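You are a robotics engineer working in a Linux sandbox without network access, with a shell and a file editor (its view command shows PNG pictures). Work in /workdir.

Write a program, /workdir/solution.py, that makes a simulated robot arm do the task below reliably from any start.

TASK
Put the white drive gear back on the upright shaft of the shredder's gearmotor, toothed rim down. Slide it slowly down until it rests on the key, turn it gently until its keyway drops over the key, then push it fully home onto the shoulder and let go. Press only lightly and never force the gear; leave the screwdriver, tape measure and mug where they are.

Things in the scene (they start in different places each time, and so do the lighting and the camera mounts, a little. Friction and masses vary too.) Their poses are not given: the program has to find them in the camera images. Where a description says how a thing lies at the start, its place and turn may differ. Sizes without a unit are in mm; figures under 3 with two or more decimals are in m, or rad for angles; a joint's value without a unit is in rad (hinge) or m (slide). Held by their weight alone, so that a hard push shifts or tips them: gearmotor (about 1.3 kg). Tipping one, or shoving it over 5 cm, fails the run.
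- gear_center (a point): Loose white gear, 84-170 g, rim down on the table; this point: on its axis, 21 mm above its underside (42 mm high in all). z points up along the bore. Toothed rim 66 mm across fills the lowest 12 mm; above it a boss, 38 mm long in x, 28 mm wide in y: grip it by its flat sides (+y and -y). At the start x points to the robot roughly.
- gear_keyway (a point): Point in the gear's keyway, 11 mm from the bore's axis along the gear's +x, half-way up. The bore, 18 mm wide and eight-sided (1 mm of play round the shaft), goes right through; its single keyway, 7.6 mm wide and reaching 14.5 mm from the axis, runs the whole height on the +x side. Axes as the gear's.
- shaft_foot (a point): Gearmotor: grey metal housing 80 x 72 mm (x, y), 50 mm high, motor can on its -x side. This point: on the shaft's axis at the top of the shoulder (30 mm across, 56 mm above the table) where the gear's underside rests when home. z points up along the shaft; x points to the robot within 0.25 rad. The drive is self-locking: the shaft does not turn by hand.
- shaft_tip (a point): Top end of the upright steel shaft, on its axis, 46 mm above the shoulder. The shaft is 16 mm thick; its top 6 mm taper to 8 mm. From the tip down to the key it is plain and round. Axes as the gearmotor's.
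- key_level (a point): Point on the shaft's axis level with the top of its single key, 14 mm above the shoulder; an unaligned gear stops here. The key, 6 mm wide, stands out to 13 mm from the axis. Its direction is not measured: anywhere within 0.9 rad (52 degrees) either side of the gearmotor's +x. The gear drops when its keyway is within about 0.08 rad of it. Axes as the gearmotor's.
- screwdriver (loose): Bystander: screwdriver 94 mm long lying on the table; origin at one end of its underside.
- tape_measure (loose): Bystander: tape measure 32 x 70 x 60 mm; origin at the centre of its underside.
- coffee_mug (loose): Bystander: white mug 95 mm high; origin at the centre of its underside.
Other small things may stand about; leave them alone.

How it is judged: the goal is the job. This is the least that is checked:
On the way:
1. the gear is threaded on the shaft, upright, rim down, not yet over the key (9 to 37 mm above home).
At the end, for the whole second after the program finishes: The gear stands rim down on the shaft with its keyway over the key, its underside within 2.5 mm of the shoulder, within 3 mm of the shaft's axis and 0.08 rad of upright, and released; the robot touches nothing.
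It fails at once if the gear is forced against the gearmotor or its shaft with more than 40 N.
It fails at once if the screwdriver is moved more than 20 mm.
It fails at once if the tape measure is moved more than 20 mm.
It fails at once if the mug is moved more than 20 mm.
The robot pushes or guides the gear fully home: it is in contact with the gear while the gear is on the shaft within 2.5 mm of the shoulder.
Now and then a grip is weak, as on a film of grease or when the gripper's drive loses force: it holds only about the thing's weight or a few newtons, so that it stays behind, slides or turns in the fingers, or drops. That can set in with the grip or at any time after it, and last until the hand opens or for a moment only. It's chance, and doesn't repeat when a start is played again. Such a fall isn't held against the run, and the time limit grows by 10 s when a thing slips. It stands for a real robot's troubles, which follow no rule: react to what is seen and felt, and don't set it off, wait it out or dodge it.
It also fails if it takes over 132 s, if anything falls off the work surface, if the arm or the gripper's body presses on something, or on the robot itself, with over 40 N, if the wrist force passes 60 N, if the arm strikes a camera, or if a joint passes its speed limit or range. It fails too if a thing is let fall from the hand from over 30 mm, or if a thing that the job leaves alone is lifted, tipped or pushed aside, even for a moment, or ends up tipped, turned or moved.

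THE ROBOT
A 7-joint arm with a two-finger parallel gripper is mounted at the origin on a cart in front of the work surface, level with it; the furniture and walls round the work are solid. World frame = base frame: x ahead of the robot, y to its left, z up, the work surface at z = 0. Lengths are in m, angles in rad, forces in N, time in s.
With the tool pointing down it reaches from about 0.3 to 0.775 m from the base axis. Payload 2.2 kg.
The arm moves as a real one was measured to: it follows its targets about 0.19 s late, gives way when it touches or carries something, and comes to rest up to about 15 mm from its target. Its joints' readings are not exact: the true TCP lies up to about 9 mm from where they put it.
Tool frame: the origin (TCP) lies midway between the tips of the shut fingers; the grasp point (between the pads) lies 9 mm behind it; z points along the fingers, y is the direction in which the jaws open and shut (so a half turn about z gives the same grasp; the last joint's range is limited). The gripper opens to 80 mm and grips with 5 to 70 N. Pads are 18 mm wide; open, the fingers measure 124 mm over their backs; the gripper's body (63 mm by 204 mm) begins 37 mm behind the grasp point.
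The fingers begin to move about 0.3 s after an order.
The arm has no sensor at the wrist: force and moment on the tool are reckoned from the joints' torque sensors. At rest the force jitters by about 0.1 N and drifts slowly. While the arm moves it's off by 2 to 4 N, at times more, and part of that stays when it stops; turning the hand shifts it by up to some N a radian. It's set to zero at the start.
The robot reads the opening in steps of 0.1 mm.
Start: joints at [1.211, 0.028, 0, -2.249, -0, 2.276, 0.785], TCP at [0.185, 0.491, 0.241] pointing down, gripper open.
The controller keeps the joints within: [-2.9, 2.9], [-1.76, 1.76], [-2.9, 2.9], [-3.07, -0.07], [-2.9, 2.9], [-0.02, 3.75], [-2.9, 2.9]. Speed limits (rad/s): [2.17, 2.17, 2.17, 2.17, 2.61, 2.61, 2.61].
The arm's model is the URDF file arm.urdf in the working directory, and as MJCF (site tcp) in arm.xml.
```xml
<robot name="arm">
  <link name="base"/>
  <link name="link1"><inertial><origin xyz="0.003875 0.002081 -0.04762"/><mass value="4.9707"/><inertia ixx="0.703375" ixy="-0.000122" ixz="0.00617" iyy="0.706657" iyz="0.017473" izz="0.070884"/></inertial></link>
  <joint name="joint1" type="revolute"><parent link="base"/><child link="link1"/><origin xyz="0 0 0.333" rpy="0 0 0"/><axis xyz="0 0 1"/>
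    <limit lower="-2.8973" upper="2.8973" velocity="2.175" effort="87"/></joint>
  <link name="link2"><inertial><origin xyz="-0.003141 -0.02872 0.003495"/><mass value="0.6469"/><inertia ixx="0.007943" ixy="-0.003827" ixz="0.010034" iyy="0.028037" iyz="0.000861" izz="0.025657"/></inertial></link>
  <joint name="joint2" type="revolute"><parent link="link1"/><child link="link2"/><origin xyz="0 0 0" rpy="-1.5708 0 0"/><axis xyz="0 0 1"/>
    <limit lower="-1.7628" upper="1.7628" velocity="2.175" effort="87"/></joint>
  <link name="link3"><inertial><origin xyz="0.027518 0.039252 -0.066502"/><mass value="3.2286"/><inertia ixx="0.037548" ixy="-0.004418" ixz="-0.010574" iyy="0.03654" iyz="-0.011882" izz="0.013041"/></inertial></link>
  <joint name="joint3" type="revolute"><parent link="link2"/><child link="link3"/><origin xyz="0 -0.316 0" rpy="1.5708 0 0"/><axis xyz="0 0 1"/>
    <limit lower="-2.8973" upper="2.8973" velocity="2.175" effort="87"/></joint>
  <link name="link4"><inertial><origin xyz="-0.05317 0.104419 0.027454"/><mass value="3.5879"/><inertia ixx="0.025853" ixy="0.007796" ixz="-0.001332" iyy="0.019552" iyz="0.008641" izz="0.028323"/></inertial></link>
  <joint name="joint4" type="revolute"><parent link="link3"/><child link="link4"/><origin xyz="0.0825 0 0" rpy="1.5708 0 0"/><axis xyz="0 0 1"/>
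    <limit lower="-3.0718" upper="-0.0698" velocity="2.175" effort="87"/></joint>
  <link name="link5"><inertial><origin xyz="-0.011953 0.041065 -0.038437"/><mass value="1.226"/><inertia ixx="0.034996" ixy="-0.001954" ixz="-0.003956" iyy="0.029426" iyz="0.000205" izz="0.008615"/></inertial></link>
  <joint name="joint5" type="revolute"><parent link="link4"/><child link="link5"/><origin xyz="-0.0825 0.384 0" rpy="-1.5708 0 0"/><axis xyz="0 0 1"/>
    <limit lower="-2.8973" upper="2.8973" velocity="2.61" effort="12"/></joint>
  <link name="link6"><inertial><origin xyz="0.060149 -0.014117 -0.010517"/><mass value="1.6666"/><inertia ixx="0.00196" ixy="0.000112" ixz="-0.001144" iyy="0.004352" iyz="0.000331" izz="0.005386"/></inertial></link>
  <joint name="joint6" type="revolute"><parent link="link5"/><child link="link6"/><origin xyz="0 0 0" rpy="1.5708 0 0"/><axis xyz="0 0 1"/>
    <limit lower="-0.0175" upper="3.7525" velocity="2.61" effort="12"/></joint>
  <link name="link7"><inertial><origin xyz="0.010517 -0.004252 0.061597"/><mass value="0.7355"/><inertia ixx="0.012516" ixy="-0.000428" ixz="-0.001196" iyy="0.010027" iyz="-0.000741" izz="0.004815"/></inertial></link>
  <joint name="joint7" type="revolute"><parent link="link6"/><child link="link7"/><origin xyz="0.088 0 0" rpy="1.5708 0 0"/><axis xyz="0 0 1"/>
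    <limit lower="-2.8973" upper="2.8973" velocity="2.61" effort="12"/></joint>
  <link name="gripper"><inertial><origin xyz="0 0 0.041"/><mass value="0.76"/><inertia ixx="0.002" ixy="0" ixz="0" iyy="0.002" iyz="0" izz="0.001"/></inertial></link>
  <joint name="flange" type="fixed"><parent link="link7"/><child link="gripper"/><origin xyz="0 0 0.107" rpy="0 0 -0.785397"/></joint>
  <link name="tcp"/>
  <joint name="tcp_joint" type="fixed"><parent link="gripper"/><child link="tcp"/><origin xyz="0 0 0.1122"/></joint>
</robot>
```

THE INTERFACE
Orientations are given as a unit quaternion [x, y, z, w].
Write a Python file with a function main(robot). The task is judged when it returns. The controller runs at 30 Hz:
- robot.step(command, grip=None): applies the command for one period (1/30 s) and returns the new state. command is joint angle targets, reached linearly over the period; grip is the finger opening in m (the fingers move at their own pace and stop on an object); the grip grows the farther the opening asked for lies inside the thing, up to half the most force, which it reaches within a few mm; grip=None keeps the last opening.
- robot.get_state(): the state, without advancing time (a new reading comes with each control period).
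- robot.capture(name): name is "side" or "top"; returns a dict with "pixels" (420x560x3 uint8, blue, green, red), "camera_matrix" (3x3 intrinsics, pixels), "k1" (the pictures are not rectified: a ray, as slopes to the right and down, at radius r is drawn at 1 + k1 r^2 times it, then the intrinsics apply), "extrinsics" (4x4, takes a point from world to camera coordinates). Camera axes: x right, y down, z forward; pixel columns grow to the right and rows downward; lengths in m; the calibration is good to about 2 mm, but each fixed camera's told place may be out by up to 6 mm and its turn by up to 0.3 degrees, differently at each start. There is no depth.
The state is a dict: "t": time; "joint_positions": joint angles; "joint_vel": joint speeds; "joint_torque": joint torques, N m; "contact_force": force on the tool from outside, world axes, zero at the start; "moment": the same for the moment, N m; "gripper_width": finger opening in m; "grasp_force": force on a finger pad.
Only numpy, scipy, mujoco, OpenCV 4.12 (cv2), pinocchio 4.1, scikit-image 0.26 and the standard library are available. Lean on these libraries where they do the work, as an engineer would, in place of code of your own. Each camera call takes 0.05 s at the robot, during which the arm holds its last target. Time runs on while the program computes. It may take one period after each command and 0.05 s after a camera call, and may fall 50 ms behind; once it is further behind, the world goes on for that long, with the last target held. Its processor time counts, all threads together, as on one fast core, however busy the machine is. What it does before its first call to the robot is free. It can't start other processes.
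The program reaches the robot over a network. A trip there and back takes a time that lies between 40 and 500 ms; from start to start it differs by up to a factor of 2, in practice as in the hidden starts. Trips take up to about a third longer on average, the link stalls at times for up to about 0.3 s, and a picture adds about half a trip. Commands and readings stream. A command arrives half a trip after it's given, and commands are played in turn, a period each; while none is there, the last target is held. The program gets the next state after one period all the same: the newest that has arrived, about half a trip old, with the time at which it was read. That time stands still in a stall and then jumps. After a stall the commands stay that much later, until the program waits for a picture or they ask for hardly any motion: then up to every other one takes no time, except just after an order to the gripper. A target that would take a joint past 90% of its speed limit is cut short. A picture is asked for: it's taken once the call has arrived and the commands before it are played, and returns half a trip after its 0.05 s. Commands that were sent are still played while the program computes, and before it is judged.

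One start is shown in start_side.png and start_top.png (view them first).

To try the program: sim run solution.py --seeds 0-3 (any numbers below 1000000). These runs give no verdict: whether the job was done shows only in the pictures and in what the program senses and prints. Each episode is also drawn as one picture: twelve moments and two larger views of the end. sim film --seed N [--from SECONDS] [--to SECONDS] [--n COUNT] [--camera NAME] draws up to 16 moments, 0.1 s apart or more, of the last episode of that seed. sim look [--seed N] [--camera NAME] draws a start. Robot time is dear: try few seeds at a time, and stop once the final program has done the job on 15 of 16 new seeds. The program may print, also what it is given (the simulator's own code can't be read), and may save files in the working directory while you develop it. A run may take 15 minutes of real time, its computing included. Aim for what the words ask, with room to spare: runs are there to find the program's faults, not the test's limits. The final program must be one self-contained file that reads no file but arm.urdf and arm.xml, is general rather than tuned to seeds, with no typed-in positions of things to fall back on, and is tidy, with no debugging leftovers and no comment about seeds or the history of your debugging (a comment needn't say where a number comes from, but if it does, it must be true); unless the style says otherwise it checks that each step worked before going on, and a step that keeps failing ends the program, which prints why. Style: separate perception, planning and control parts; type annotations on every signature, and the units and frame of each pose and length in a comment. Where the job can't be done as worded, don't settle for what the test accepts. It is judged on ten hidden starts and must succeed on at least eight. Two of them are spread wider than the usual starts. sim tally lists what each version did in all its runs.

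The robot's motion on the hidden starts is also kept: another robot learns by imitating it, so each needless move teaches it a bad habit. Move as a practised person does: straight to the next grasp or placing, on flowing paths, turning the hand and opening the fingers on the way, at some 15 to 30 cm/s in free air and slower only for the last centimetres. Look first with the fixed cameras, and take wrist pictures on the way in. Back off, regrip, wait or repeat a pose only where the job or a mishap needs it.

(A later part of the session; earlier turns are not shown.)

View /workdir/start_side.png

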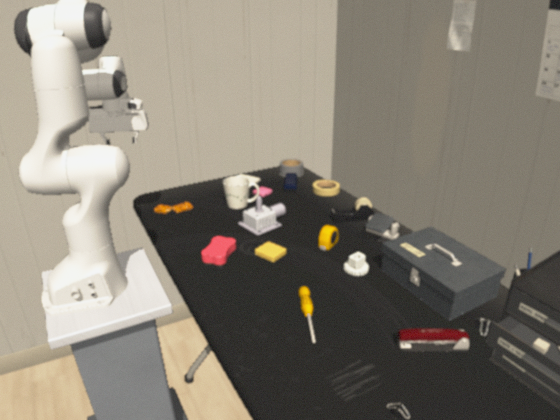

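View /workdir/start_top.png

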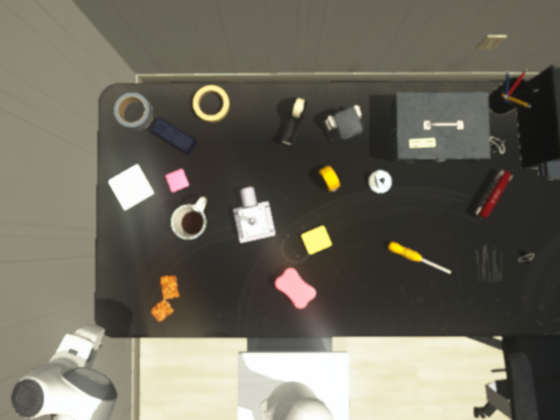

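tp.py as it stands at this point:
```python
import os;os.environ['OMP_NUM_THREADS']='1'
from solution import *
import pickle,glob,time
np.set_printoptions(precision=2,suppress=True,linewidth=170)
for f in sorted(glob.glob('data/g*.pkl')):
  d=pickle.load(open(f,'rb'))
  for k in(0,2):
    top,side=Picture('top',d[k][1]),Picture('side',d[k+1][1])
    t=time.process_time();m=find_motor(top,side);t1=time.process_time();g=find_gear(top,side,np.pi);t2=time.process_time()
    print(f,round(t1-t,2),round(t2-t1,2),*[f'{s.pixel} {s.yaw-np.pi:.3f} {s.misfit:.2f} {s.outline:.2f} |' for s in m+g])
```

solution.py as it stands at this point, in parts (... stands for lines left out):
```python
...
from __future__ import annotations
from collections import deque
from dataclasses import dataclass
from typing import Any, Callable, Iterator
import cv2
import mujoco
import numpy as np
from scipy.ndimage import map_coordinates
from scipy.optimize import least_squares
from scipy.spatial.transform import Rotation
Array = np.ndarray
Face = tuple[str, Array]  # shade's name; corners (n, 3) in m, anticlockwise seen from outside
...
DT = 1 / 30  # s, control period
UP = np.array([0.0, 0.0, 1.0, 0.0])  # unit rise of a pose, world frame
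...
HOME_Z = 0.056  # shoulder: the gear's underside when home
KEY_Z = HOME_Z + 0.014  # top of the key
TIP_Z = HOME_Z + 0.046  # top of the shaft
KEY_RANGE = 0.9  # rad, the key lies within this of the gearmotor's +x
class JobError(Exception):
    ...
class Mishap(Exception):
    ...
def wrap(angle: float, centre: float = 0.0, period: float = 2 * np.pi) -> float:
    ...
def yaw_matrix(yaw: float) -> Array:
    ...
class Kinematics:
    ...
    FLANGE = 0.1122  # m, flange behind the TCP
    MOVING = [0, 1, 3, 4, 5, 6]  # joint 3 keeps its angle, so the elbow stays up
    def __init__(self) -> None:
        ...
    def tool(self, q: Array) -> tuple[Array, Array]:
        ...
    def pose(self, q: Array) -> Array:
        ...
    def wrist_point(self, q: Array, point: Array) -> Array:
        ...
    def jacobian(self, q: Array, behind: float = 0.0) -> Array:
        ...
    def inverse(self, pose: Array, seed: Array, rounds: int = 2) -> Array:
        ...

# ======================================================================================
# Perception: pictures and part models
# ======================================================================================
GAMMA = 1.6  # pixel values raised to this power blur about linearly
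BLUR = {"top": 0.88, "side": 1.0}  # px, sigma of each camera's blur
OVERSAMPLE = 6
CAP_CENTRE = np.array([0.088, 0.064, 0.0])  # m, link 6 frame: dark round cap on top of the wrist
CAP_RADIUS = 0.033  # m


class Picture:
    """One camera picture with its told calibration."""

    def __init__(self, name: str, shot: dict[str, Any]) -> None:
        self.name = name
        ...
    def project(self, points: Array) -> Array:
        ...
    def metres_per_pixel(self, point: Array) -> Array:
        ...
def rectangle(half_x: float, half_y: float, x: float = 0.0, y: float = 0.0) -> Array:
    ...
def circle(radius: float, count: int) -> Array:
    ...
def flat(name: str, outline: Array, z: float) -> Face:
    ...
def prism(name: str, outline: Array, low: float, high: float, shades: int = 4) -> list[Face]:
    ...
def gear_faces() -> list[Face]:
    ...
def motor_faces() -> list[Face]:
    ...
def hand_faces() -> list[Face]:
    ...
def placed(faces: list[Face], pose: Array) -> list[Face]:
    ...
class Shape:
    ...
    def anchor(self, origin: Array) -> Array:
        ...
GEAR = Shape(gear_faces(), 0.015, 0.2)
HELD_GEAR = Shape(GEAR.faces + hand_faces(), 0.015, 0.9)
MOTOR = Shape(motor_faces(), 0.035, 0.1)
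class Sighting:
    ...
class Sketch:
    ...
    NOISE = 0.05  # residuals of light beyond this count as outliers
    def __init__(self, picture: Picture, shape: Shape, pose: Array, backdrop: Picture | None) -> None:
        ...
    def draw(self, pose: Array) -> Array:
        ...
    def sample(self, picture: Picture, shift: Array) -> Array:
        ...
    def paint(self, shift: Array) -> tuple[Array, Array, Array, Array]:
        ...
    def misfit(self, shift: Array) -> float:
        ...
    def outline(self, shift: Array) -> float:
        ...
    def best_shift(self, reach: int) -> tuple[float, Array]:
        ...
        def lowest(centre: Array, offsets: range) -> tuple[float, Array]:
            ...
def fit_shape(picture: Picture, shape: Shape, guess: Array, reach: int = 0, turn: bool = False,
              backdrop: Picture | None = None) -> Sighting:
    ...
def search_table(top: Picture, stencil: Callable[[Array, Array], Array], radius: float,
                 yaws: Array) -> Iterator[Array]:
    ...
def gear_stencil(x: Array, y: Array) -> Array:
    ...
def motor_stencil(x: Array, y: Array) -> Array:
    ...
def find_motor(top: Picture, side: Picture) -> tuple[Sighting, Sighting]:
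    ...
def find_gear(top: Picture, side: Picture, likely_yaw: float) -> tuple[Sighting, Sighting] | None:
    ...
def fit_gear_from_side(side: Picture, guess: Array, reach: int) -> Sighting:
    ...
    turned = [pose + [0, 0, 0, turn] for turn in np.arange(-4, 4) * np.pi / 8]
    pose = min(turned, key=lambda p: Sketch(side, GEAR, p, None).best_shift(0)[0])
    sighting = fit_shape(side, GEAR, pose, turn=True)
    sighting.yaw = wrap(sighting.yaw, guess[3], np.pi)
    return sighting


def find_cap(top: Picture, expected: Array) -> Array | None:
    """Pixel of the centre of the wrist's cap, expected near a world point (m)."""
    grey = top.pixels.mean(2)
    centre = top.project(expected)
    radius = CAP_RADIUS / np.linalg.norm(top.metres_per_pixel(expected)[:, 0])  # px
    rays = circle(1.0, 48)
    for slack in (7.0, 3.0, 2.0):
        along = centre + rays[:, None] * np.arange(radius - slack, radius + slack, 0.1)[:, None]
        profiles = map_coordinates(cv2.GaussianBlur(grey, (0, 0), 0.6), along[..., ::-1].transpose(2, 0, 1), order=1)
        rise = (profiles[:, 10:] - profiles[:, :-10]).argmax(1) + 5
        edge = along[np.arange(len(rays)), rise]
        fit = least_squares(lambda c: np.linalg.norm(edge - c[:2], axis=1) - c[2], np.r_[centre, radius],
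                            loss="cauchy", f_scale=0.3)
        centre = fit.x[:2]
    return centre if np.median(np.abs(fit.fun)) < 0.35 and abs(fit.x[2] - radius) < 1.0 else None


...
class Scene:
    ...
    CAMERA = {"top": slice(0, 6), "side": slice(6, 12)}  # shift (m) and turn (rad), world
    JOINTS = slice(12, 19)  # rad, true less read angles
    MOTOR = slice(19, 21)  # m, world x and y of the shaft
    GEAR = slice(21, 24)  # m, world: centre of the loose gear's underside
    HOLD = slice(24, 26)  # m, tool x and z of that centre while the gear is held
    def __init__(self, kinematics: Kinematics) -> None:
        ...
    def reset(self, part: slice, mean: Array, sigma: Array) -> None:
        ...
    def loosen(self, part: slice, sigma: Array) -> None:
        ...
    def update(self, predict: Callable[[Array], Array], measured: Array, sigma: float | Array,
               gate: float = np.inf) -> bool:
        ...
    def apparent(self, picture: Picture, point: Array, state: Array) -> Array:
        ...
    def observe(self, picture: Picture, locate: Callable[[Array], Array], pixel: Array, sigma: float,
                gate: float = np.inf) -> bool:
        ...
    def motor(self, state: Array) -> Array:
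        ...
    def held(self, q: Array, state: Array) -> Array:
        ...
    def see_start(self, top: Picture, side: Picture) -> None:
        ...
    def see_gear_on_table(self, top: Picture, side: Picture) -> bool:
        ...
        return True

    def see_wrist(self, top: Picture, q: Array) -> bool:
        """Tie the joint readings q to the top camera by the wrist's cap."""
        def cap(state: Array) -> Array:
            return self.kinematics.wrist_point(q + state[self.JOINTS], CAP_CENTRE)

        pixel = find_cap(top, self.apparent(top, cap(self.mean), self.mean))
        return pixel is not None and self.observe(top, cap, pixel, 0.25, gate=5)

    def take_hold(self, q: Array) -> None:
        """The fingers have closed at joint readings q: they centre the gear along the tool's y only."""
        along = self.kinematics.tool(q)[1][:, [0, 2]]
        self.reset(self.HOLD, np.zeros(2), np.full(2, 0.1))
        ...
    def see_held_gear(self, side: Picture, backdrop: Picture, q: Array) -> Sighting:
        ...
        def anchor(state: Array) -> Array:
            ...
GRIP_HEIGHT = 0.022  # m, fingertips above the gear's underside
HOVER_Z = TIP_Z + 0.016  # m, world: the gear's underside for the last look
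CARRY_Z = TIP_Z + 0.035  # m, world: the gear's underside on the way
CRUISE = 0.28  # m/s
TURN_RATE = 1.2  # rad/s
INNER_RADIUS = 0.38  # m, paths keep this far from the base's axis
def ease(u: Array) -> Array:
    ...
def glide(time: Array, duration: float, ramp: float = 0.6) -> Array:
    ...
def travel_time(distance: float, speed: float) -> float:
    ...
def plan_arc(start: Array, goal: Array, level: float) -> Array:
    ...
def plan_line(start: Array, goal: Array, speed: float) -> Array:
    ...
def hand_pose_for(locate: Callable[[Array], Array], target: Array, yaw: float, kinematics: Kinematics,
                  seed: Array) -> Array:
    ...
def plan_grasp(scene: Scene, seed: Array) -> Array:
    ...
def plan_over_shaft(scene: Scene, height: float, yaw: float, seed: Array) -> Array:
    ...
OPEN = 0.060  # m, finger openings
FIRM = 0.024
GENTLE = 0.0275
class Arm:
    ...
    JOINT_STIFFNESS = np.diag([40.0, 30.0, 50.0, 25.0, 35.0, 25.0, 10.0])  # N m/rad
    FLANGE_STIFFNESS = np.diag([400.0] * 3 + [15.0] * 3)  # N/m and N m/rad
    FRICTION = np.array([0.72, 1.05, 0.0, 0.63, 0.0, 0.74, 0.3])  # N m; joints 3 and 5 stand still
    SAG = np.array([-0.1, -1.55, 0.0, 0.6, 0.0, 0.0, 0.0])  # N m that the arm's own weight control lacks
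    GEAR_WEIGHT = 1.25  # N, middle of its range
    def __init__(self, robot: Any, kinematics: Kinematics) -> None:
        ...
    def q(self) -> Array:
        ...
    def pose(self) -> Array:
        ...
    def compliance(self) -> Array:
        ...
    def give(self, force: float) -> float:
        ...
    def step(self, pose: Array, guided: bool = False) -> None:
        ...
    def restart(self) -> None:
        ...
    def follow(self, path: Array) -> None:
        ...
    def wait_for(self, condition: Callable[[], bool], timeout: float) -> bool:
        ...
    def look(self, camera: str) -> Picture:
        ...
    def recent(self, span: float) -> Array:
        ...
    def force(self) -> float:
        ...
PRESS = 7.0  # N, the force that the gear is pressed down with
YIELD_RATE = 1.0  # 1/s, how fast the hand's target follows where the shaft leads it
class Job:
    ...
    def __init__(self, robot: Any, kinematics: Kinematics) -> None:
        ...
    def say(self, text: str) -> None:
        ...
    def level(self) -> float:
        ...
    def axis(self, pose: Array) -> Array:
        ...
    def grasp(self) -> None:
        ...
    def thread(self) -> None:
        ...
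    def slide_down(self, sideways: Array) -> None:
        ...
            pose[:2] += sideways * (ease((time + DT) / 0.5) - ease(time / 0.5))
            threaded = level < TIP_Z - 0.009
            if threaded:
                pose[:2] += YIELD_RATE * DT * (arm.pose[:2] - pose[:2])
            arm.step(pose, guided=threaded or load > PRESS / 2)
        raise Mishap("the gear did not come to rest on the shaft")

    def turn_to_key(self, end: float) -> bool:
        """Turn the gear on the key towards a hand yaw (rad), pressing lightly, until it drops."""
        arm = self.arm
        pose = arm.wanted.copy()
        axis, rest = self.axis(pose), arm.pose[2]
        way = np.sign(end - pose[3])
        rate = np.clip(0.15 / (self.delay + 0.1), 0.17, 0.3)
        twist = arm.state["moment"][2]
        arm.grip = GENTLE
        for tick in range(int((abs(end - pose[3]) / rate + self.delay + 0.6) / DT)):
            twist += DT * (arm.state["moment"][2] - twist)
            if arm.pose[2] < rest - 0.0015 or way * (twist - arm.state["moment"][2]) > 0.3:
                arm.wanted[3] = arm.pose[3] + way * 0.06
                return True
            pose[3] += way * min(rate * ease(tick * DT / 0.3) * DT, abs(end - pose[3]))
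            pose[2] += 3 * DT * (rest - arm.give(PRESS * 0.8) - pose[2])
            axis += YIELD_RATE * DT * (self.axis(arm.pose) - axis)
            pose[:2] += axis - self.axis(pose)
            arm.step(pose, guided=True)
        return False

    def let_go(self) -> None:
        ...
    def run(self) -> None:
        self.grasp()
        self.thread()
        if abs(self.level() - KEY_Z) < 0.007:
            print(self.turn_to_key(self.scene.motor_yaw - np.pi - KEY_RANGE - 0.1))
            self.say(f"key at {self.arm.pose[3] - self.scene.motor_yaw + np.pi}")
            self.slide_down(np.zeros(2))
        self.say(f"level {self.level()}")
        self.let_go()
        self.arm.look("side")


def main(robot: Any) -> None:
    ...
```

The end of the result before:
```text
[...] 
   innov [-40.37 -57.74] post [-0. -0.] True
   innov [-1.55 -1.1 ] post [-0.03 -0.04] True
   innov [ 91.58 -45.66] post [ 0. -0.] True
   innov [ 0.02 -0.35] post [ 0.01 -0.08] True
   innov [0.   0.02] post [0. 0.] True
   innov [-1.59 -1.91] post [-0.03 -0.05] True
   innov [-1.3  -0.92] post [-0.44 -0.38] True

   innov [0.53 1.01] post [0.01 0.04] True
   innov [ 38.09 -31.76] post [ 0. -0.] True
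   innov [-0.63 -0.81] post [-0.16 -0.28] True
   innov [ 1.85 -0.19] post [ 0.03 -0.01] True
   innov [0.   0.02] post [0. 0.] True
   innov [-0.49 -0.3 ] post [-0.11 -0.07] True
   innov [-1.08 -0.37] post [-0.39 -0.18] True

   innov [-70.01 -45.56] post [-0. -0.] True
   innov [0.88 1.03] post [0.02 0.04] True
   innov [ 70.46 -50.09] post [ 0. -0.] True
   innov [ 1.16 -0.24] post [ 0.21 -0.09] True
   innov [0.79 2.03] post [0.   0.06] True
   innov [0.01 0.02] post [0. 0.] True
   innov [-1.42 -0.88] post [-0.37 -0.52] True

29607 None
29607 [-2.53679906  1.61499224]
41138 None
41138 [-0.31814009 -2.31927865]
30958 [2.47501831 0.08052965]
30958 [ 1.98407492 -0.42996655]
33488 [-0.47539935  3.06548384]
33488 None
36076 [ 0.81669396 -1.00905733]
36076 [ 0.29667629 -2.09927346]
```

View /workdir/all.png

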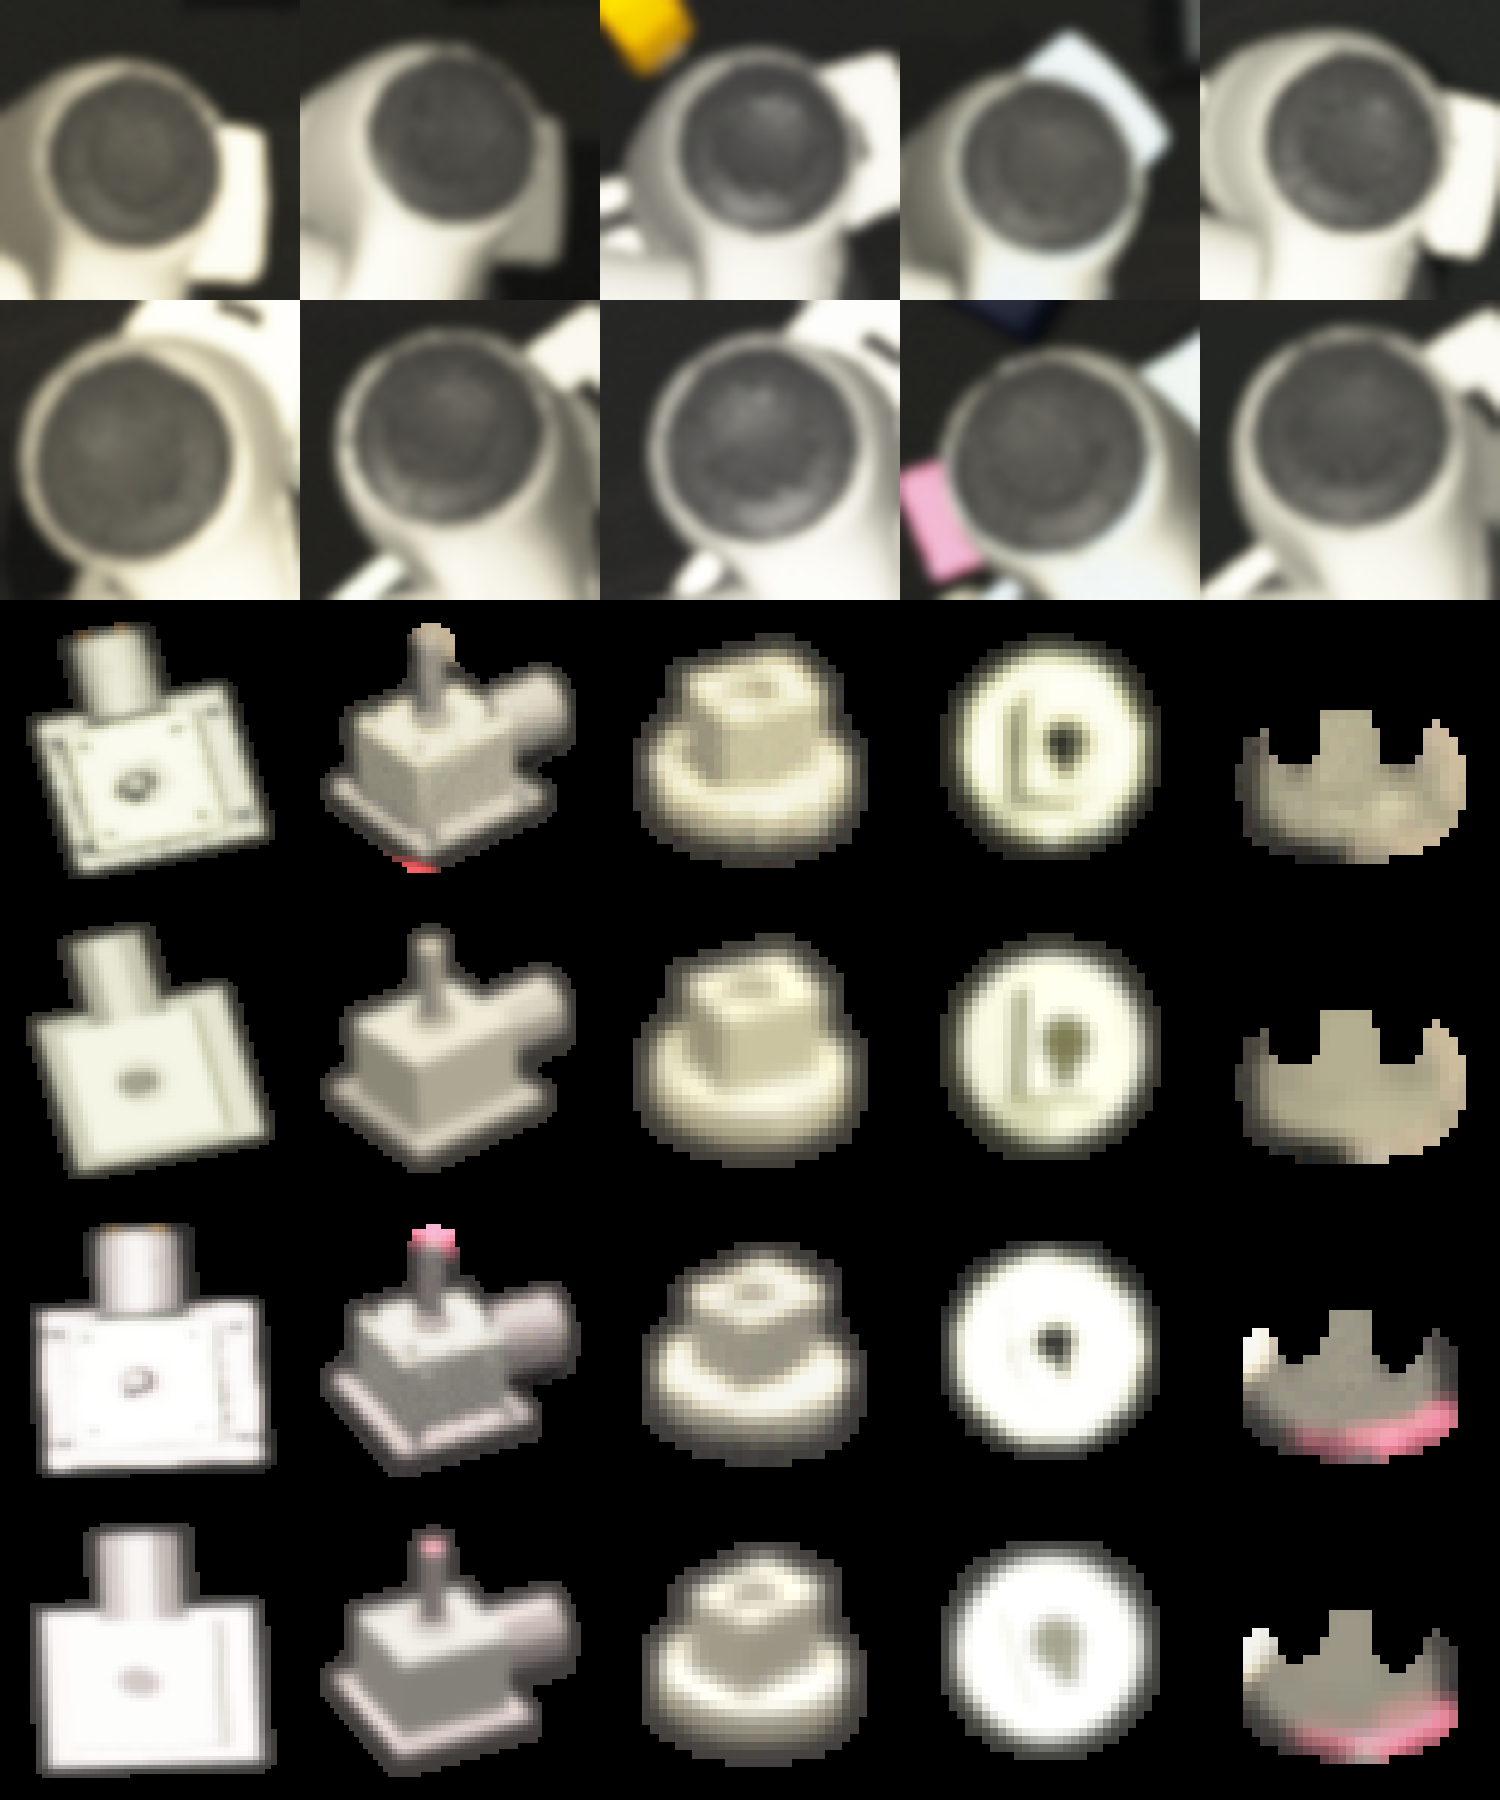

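```bash
cd /workdir; cat > cap.py <<'E'
import pickle,glob;from solution import *
np.set_printoptions(precision=3,suppress=True,linewidth=170)
k=Kinematics();D=[]
for f in glob.glob('data/r*.pkl'):
  log,pics=pickle.load(open(f,'rb'))
  for p in pics[2:]:
    if p[1]!='top':continue
    top=Picture('top',p[2]);q=p[3]['joint_positions'];e=k.wrist_point(q,CAP_CENTRE);grey=top.pixels.mean(2);centre=top.project(e);radius=CAP_RADIUS/np.linalg.norm(top.metres_per_pixel(e)[:,0]);rays=circle(1,48)
    for slack in (7.0, 3.0, 2.5):
        along = centre + rays[:, None] * np.arange(radius - slack, radius + slack, 0.1)[:, None]
        profiles = map_coordinates(cv2.GaussianBlur(grey, (0, 0), 0.6), along[..., ::-1].transpose(2, 0, 1), order=1)
        rise = (profiles[:, 10:] - profiles[:, :-10]).argmax(1) + 5
        edge = along[np.arange(len(rays)), rise]
        centre=least_squares(lambda c: np.linalg.norm(edge - c[:2], axis=1) - c[2], np.r_[centre, radius],loss="cauchy", f_scale=0.3).x[:2]
    D.append((top,q,edge,centre))
def f(x):
    r=[]
    for i,(top,q,edge,c) in enumerate(D):
        ax=np.array([[x[0]*np.cos(x[2]),-x[0]*np.sin(x[2]),0],[0,0,x[1]]])
        M=np.array([top.project(k.wrist_point(q,CAP_CENTRE+a))-top.project(k.wrist_point(q,CAP_CENTRE-a)) for a in ax])/2
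        r.append((np.linalg.norm((edge-c-x[3+2*i:5+2*i])@np.linalg.inv(M),axis=1)-1)*15)
    return np.concatenate(r)
r=least_squares(f,np.r_[.033,.033,.2,np.zeros(2*len(D))],loss='cauchy',f_scale=.3,x_scale='jac');print(r.x[:3]*1e3,np.median(abs(r.fun.reshape(len(D),-1)),axis=1))
print(k.wrist_point(D[0][1],CAP_CENTRE)-k.tool(D[0][1])[0])
E
python cap.py
```

```text
[ 34.63   32.741 285.901] [0.252 0.183 0.198 0.193 0.263 0.196 0.13  0.147 0.167 0.138]
[-0.     0.     0.283]
```

```bash
cd /workdir; python - <<'E'
s=open('solution.py').read()
def rep(a,b):
    global s
    assert a in s,a
    s=s.replace(a,b)
rep('''CAP_CENTRE = np.array([0.088, 0.064, 0.0])  # m, link 6 frame: dark round cap on top of the wrist
CAP_RADIUS = 0.033  # m
''','''# The dark, slanted cap on top of the wrist: its centre and its outline's half axes (m, link 6 frame).
CAP_CENTRE = np.array([0.088, 0.064, 0.0])
CAP_AXES = np.array([[0.0332, -0.0098, 0.0], [0.0, 0.0, 0.0327]])
''')
i=s.index('def find_cap(');j=s.index('# ====',i)
s=s[:i]+'''def find_cap(top: Picture, centre: Array, axes: Array) -> Array | None:
    """Pixel of the centre of the wrist's cap, given its expected centre and half axes (px)."""
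    grey = cv2.GaussianBlur(top.pixels.mean(2), (0, 0), 0.6)
    rays, to_circle = circle(1.0, 48) @ axes, np.linalg.inv(axes)
    for slack in (0.45, 0.2, 0.15):
        along = centre + rays[:, None] * np.arange(1 - slack, 1 + slack, 0.007)[:, None]
        profiles = map_coordinates(grey, [along[..., 1], along[..., 0]], order=1)
        rise = (profiles[:, 10:] - profiles[:, :-10]).argmax(1) + 5
        edge = along[np.arange(len(rays)), rise]
        fit = least_squares(lambda c: np.linalg.norm((edge - c[:2]) @ to_circle, axis=1) - c[2],
                            np.r_[centre, 1.0], loss="cauchy", f_scale=0.02)
        centre = fit.x[:2]
    return centre if np.median(np.abs(fit.fun)) < 0.035 and abs(fit.x[2] - 1) < 0.07 else None


'''+s[j:]
rep('''        pixel = find_cap(top, self.apparent(top, cap(self.mean), self.mean))
''','''        ends = top.project(np.array([self.kinematics.wrist_point(q, CAP_CENTRE + axis) for axis in CAP_AXES]))
        axes = ends - top.project(self.kinematics.wrist_point(q, CAP_CENTRE))
        pixel = find_cap(top, top.project(self.apparent(top, cap(self.mean), self.mean)), axes)
''')
open('solution.py','w').write(s)
E
cat > calib.py <<'E'
import os;os.environ['OMP_NUM_THREADS']='1'
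import sys,pickle,glob,solution;from solution import *
np.set_printoptions(precision=2,suppress=True,linewidth=170)
k=Kinematics();D=[]
oo=Scene.observe
for f in sorted(glob.glob('data/r*.pkl')):
    log,pics=pickle.load(open(f,'rb'))
    if len(pics)<5 or [p[1] for p in pics[2:5]]!=['top','top','side']:continue
    P=[Picture(n,c) for _,n,c,_,_ in pics];Q=[p[3]['joint_positions'] for p in pics];px=[]
    def ob(s,p,l,pix,*a,**kw):
        if not px or px[-1] is not pix:px.append(pix)
        return oo(s,p,l,pix,*a,**kw)
    Scene.observe=ob
    sc=Scene(k);sc.see_start(P[0],P[1]);sc.see_wrist(P[2],Q[2]);sc.take_hold(Q[2]);sc.see_wrist(P[3],Q[3]);sc.see_held_gear(P[4],P[1],Q[4])
    if len(px)!=7:print('skip',f,len(px));continue
    L=log[pics[4][4]:(pics[5][4] if len(pics)>5 else None)];lv=np.array([sc.held(l['joint_positions'],sc.mean)[2] for l in L]);i=np.argmax(lv<.08)
    tk=[l for l in L if l['tag']=='turn_to_key']
    if i==0 or not tk:continue
    weak=min(l['grasp_force'] for l in L[:i])<30
    D.append((f,P,Q,px,sc.mean.copy(),L[i]['joint_positions'],tk[0]['joint_positions'],tk[-1]['joint_positions'],weak))
Scene.observe=oo
sg=np.sqrt(np.diag(Scene(k).covariance))
def model(d,s,c):
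    f,P,Q,px,_,qi,qk,qe,weak=d;sc=SC
    pr=lambda p,x:p.project(sc.apparent(p,x,s));cap=CAP_CENTRE+c[:3];mo=MOTOR.anchor(sc.motor(s));g=GEAR.anchor(s[sc.GEAR])
    along=k.tool(Q[2])[1][:,[0,2]]
    return np.r_[np.r_[pr(P[0],mo+[c[3],c[4],0])-px[0],pr(P[1],mo+[c[5],0,c[6]])-px[1],pr(P[0],g)-px[2],pr(P[1],g)-px[3],pr(P[2],k.wrist_point(Q[2]+s[sc.JOINTS],cap))-px[4],pr(P[3],k.wrist_point(Q[3]+s[sc.JOINTS],cap))-px[5],pr(P[4],GEAR.anchor(sc.held(Q[4],s))+[c[7],0,c[8]])-px[6]]/np.repeat([.25,.3,.15,.3,.25,.25,.35],2),
      (sc.held(Q[2],s)-s[sc.GEAR])@along/[6e-4,3e-4],s[23]/1e-4,(sc.held(qi,s)-sc.motor(s))[:2]/9e-4,(sc.held(qe,s)-sc.motor(s))[:2]/1.3e-3,(sc.held(qk,s)[2]-KEY_Z)/(1 if weak else 5e-4)]
SC=Scene(k);lin=[]
for d in D:
    s=d[4];c=np.zeros(9);r=model(d,s,c);H=np.array([model(d,s+e,c)-r for e in 1e-6*np.eye(26)]).T/1e-6;G=np.array([model(d,s,e)-r for e in 1e-6*np.eye(9)]).T/1e-6
    m0=np.r_[np.zeros(19),s[19:]];lin.append((r+H@(m0-s),H,G,m0))
def run(free,sg,show=True):
    A=np.diag(1/np.array([.01,.02,.01]+[.002]*6)[free]**2);b=np.zeros(len(free));nll=0
    Si=[np.linalg.inv(H@np.diag(sg**2)@H.T+np.eye(len(r))) for r,H,G,_ in lin]
    for (r,H,G,_),W in zip(lin,Si):A+=G[:,free].T@W@G[:,free];b-=G[:,free].T@W@r
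    c=np.zeros(9);c[free]=np.linalg.solve(A,b);E=[]
    for (r,H,G,_),W,d in zip(lin,Si,D):
        r=r+G@c;nll+=r@W@r-np.linalg.slogdet(W)[1];n=17
        x=-np.linalg.solve(H[:n].T@H[:n]+np.diag(sg**-2.),H[:n].T@r[:n]);e=(r+H@x);E.append(np.r_[e[17:19]*.9,e[19:21]*1.3,e[21]*.5])
        if show:print('  ',d[0],E[-1],e[:14])
    print(free,c*1e3,'sd',np.sqrt(np.diag(np.linalg.inv(A)))*1e3,'nll',round(nll,1),'rms',np.sqrt(np.mean(np.square(E),0)))
run([],sg);run([0,1,2],sg);run([0,1,2,7,8],sg,0);run(list(range(9)),sg)
for nm,ix in(('campos',[0,1,2,6,7,8]),('camrot',[3,4,5,9,10,11]),('j',range(12,19))):
    for m in(.6,1.6):s2=sg.copy();s2[list(ix)]*=m;print(nm,m,end=' ');run([0,1,2],s2,0)
E
python calib.py
```

```text
   data/r29607.pkl [ 0.51 -1.64  2.56 -0.88 -0.76] [ 0.55 -0.37 -0.82 -1.11  0.23 -0.37 -0.47 -0.34 -0.53  0.36 -0.08  0.34  1.39  1.5 ]
   data/r30958.pkl [ 1.34 -1.61  3.36  1.68 -0.41] [ 0.65 -0.51 -1.01 -1.14 -0.13 -0.04  0.01  0.58 -0.84 -0.07  0.34  0.53  1.1   0.44]
   data/r33488.pkl [ 2.65 -0.1   3.27  0.59  0.01] [ 0.32 -0.05 -0.27 -0.95  0.39 -0.3  -0.93 -0.36 -0.48 -0.33 -0.27  0.58  1.69  1.43]
   data/r36076.pkl [ 0.96 -2.67 -1.18 -3.19  1.4 ] [ 0.4  -0.28 -0.63 -0.65  0.04 -0.1  -0.57  0.25 -0.33 -0.99 -0.04  1.4   1.66  0.3 ]
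   data/r41138.pkl [ 1.26 -1.45  2.59 -1.15 -0.  ] [ 0.49 -0.42 -0.84 -0.79  0.   -0.05 -0.19  0.19 -0.37 -0.37 -0.02  0.87  1.42  0.98]
[] [0. 0. 0. 0. 0. 0. 0. 0. 0.] sd [] nll 621.8 rms [1.52 1.7  2.71 1.76 0.74]
   data/r29607.pkl [-0.44  0.39  1.64  1.13 -0.84] [ 0.44 -0.08 -0.39 -1.14  0.02 -0.17  0.02 -0.08  0.17  0.12 -0.34  0.    0.32  1.21]
   data/r30958.pkl [ 0.3   0.28  2.28  3.89 -0.48] [ 0.51 -0.23 -0.58 -1.12 -0.33  0.13  0.56  0.82 -0.02 -0.13 -0.    0.08 -0.01  0.13]
   data/r33488.pkl [ 0.54  0.76  1.11  1.56 -0.05] [ 0.2   0.32  0.31 -1.14  0.1  -0.25 -0.46 -0.17  0.25 -0.19 -0.42  0.04  0.45  1.42]
   data/r36076.pkl [ 0.8   0.56 -1.07 -0.48  0.91] [ 0.21  0.02 -0.13 -0.62 -0.11 -0.05 -0.19  0.58  0.28 -0.58 -0.2   0.67  0.66 -0.15]
   data/r41138.pkl [ 0.3   0.91  1.88  0.53 -0.  ] [ 0.32 -0.08 -0.31 -0.79 -0.2  -0.01  0.23  0.47  0.2  -0.2  -0.12  0.34  0.3   0.62]
[0, 1, 2] [1.61 2.71 2.74 0.   0.   0.   0.   0.   0.  ] sd [0.92 2.66 0.6 ] nll 575.7 rms [0.51 0.63 1.66 1.97 0.59]
[0, 1, 2, 7, 8] [ 1.55  2.6   2.63  0.    0.    0.    0.   -0.58  1.5 ] sd [0.93 2.66 0.6  0.74 0.68] nll 570.1 rms [0.54 0.32 1.7  1.88 0.6 ]
   data/r29607.pkl [-0.59 -0.74  1.01  0.9  -1.01] [ 0.18 -0.11 -0.26 -0.36  0.1  -0.07 -0.03 -0.34  0.22 -0.05 -0.26  0.07  0.21  0.67]
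   data/r30958.pkl [-0.06 -0.76  1.81  3.87 -0.54] [ 0.21 -0.27 -0.46 -0.25 -0.22  0.23  0.53  0.47  0.01 -0.27  0.07  0.12 -0.14 -0.41]
   data/r33488.pkl [ 0.24  0.09  0.77  1.02 -0.1 ] [-0.06  0.31  0.46 -0.3   0.2  -0.19 -0.48 -0.4   0.22 -0.25 -0.32  0.04  0.29  0.77]
   data/r36076.pkl [ 0.18 -0.51 -1.78 -1.39  0.81] [-0.08 -0.01  0.05  0.23 -0.03  0.02 -0.21  0.21  0.25 -0.61 -0.05  0.63  0.45 -0.64]
   data/r41138.pkl [-0.19 -0.09  1.27 -0.17 -0.  ] [ 0.04 -0.1  -0.15  0.02 -0.12  0.07  0.2   0.22  0.22 -0.29 -0.01  0.33  0.13  0.03]
[0, 1, 2, 3, 4, 5, 6, 7, 8] [ 1.22  3.34  2.59 -0.68 -0.01 -0.45 -1.65 -0.93  0.62] sd [0.98 2.76 0.86 0.71 0.9  0.99 0.82 1.   0.82] nll 563.4 rms [0.31 0.53 1.39 1.94 0.63]
campos 0.6 [0, 1, 2] [1.29 3.63 2.63 0.   0.   0.   0.   0.   0.  ] sd [0.81 2.32 0.56] nll 573.5 rms [0.46 0.58 1.66 1.94 0.6 ]
campos 1.6 [0, 1, 2] [2.04 1.62 2.85 0.   0.   0.   0.   0.   0.  ] sd [1.05 3.11 0.64] nll 583.3 rms [0.59 0.78 1.67 1.96 0.6 ]
camrot 0.6 [0, 1, 2] [1.49 2.99 2.97 0.   0.   0.   0.   0.   0.  ] sd [0.89 2.59 0.58] nll 576.7 rms [0.47 0.57 1.56 2.17 0.53]
camrot 1.6 [0, 1, 2] [1.75 2.4  2.53 0.   0.   0.   0.   0.   0.  ] sd [0.95 2.73 0.62] nll 581.4 rms [0.55 0.84 1.75 1.81 0.66]
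j 0.6 [0, 1, 2] [2.22 0.53 2.72 0.   0.   0.   0.   0.   0.  ] sd [0.82 2.41 0.53] nll 575.5 rms [0.56 0.65 1.75 1.98 0.76]
j 1.6 [0, 1, 2] [0.98 4.94 2.75 0.   0.   0.   0.   0.   0.  ] sd [1.04 2.91 0.71] nll 579.7 rms [0.54 0.74 1.55 1.92 0.39]
```

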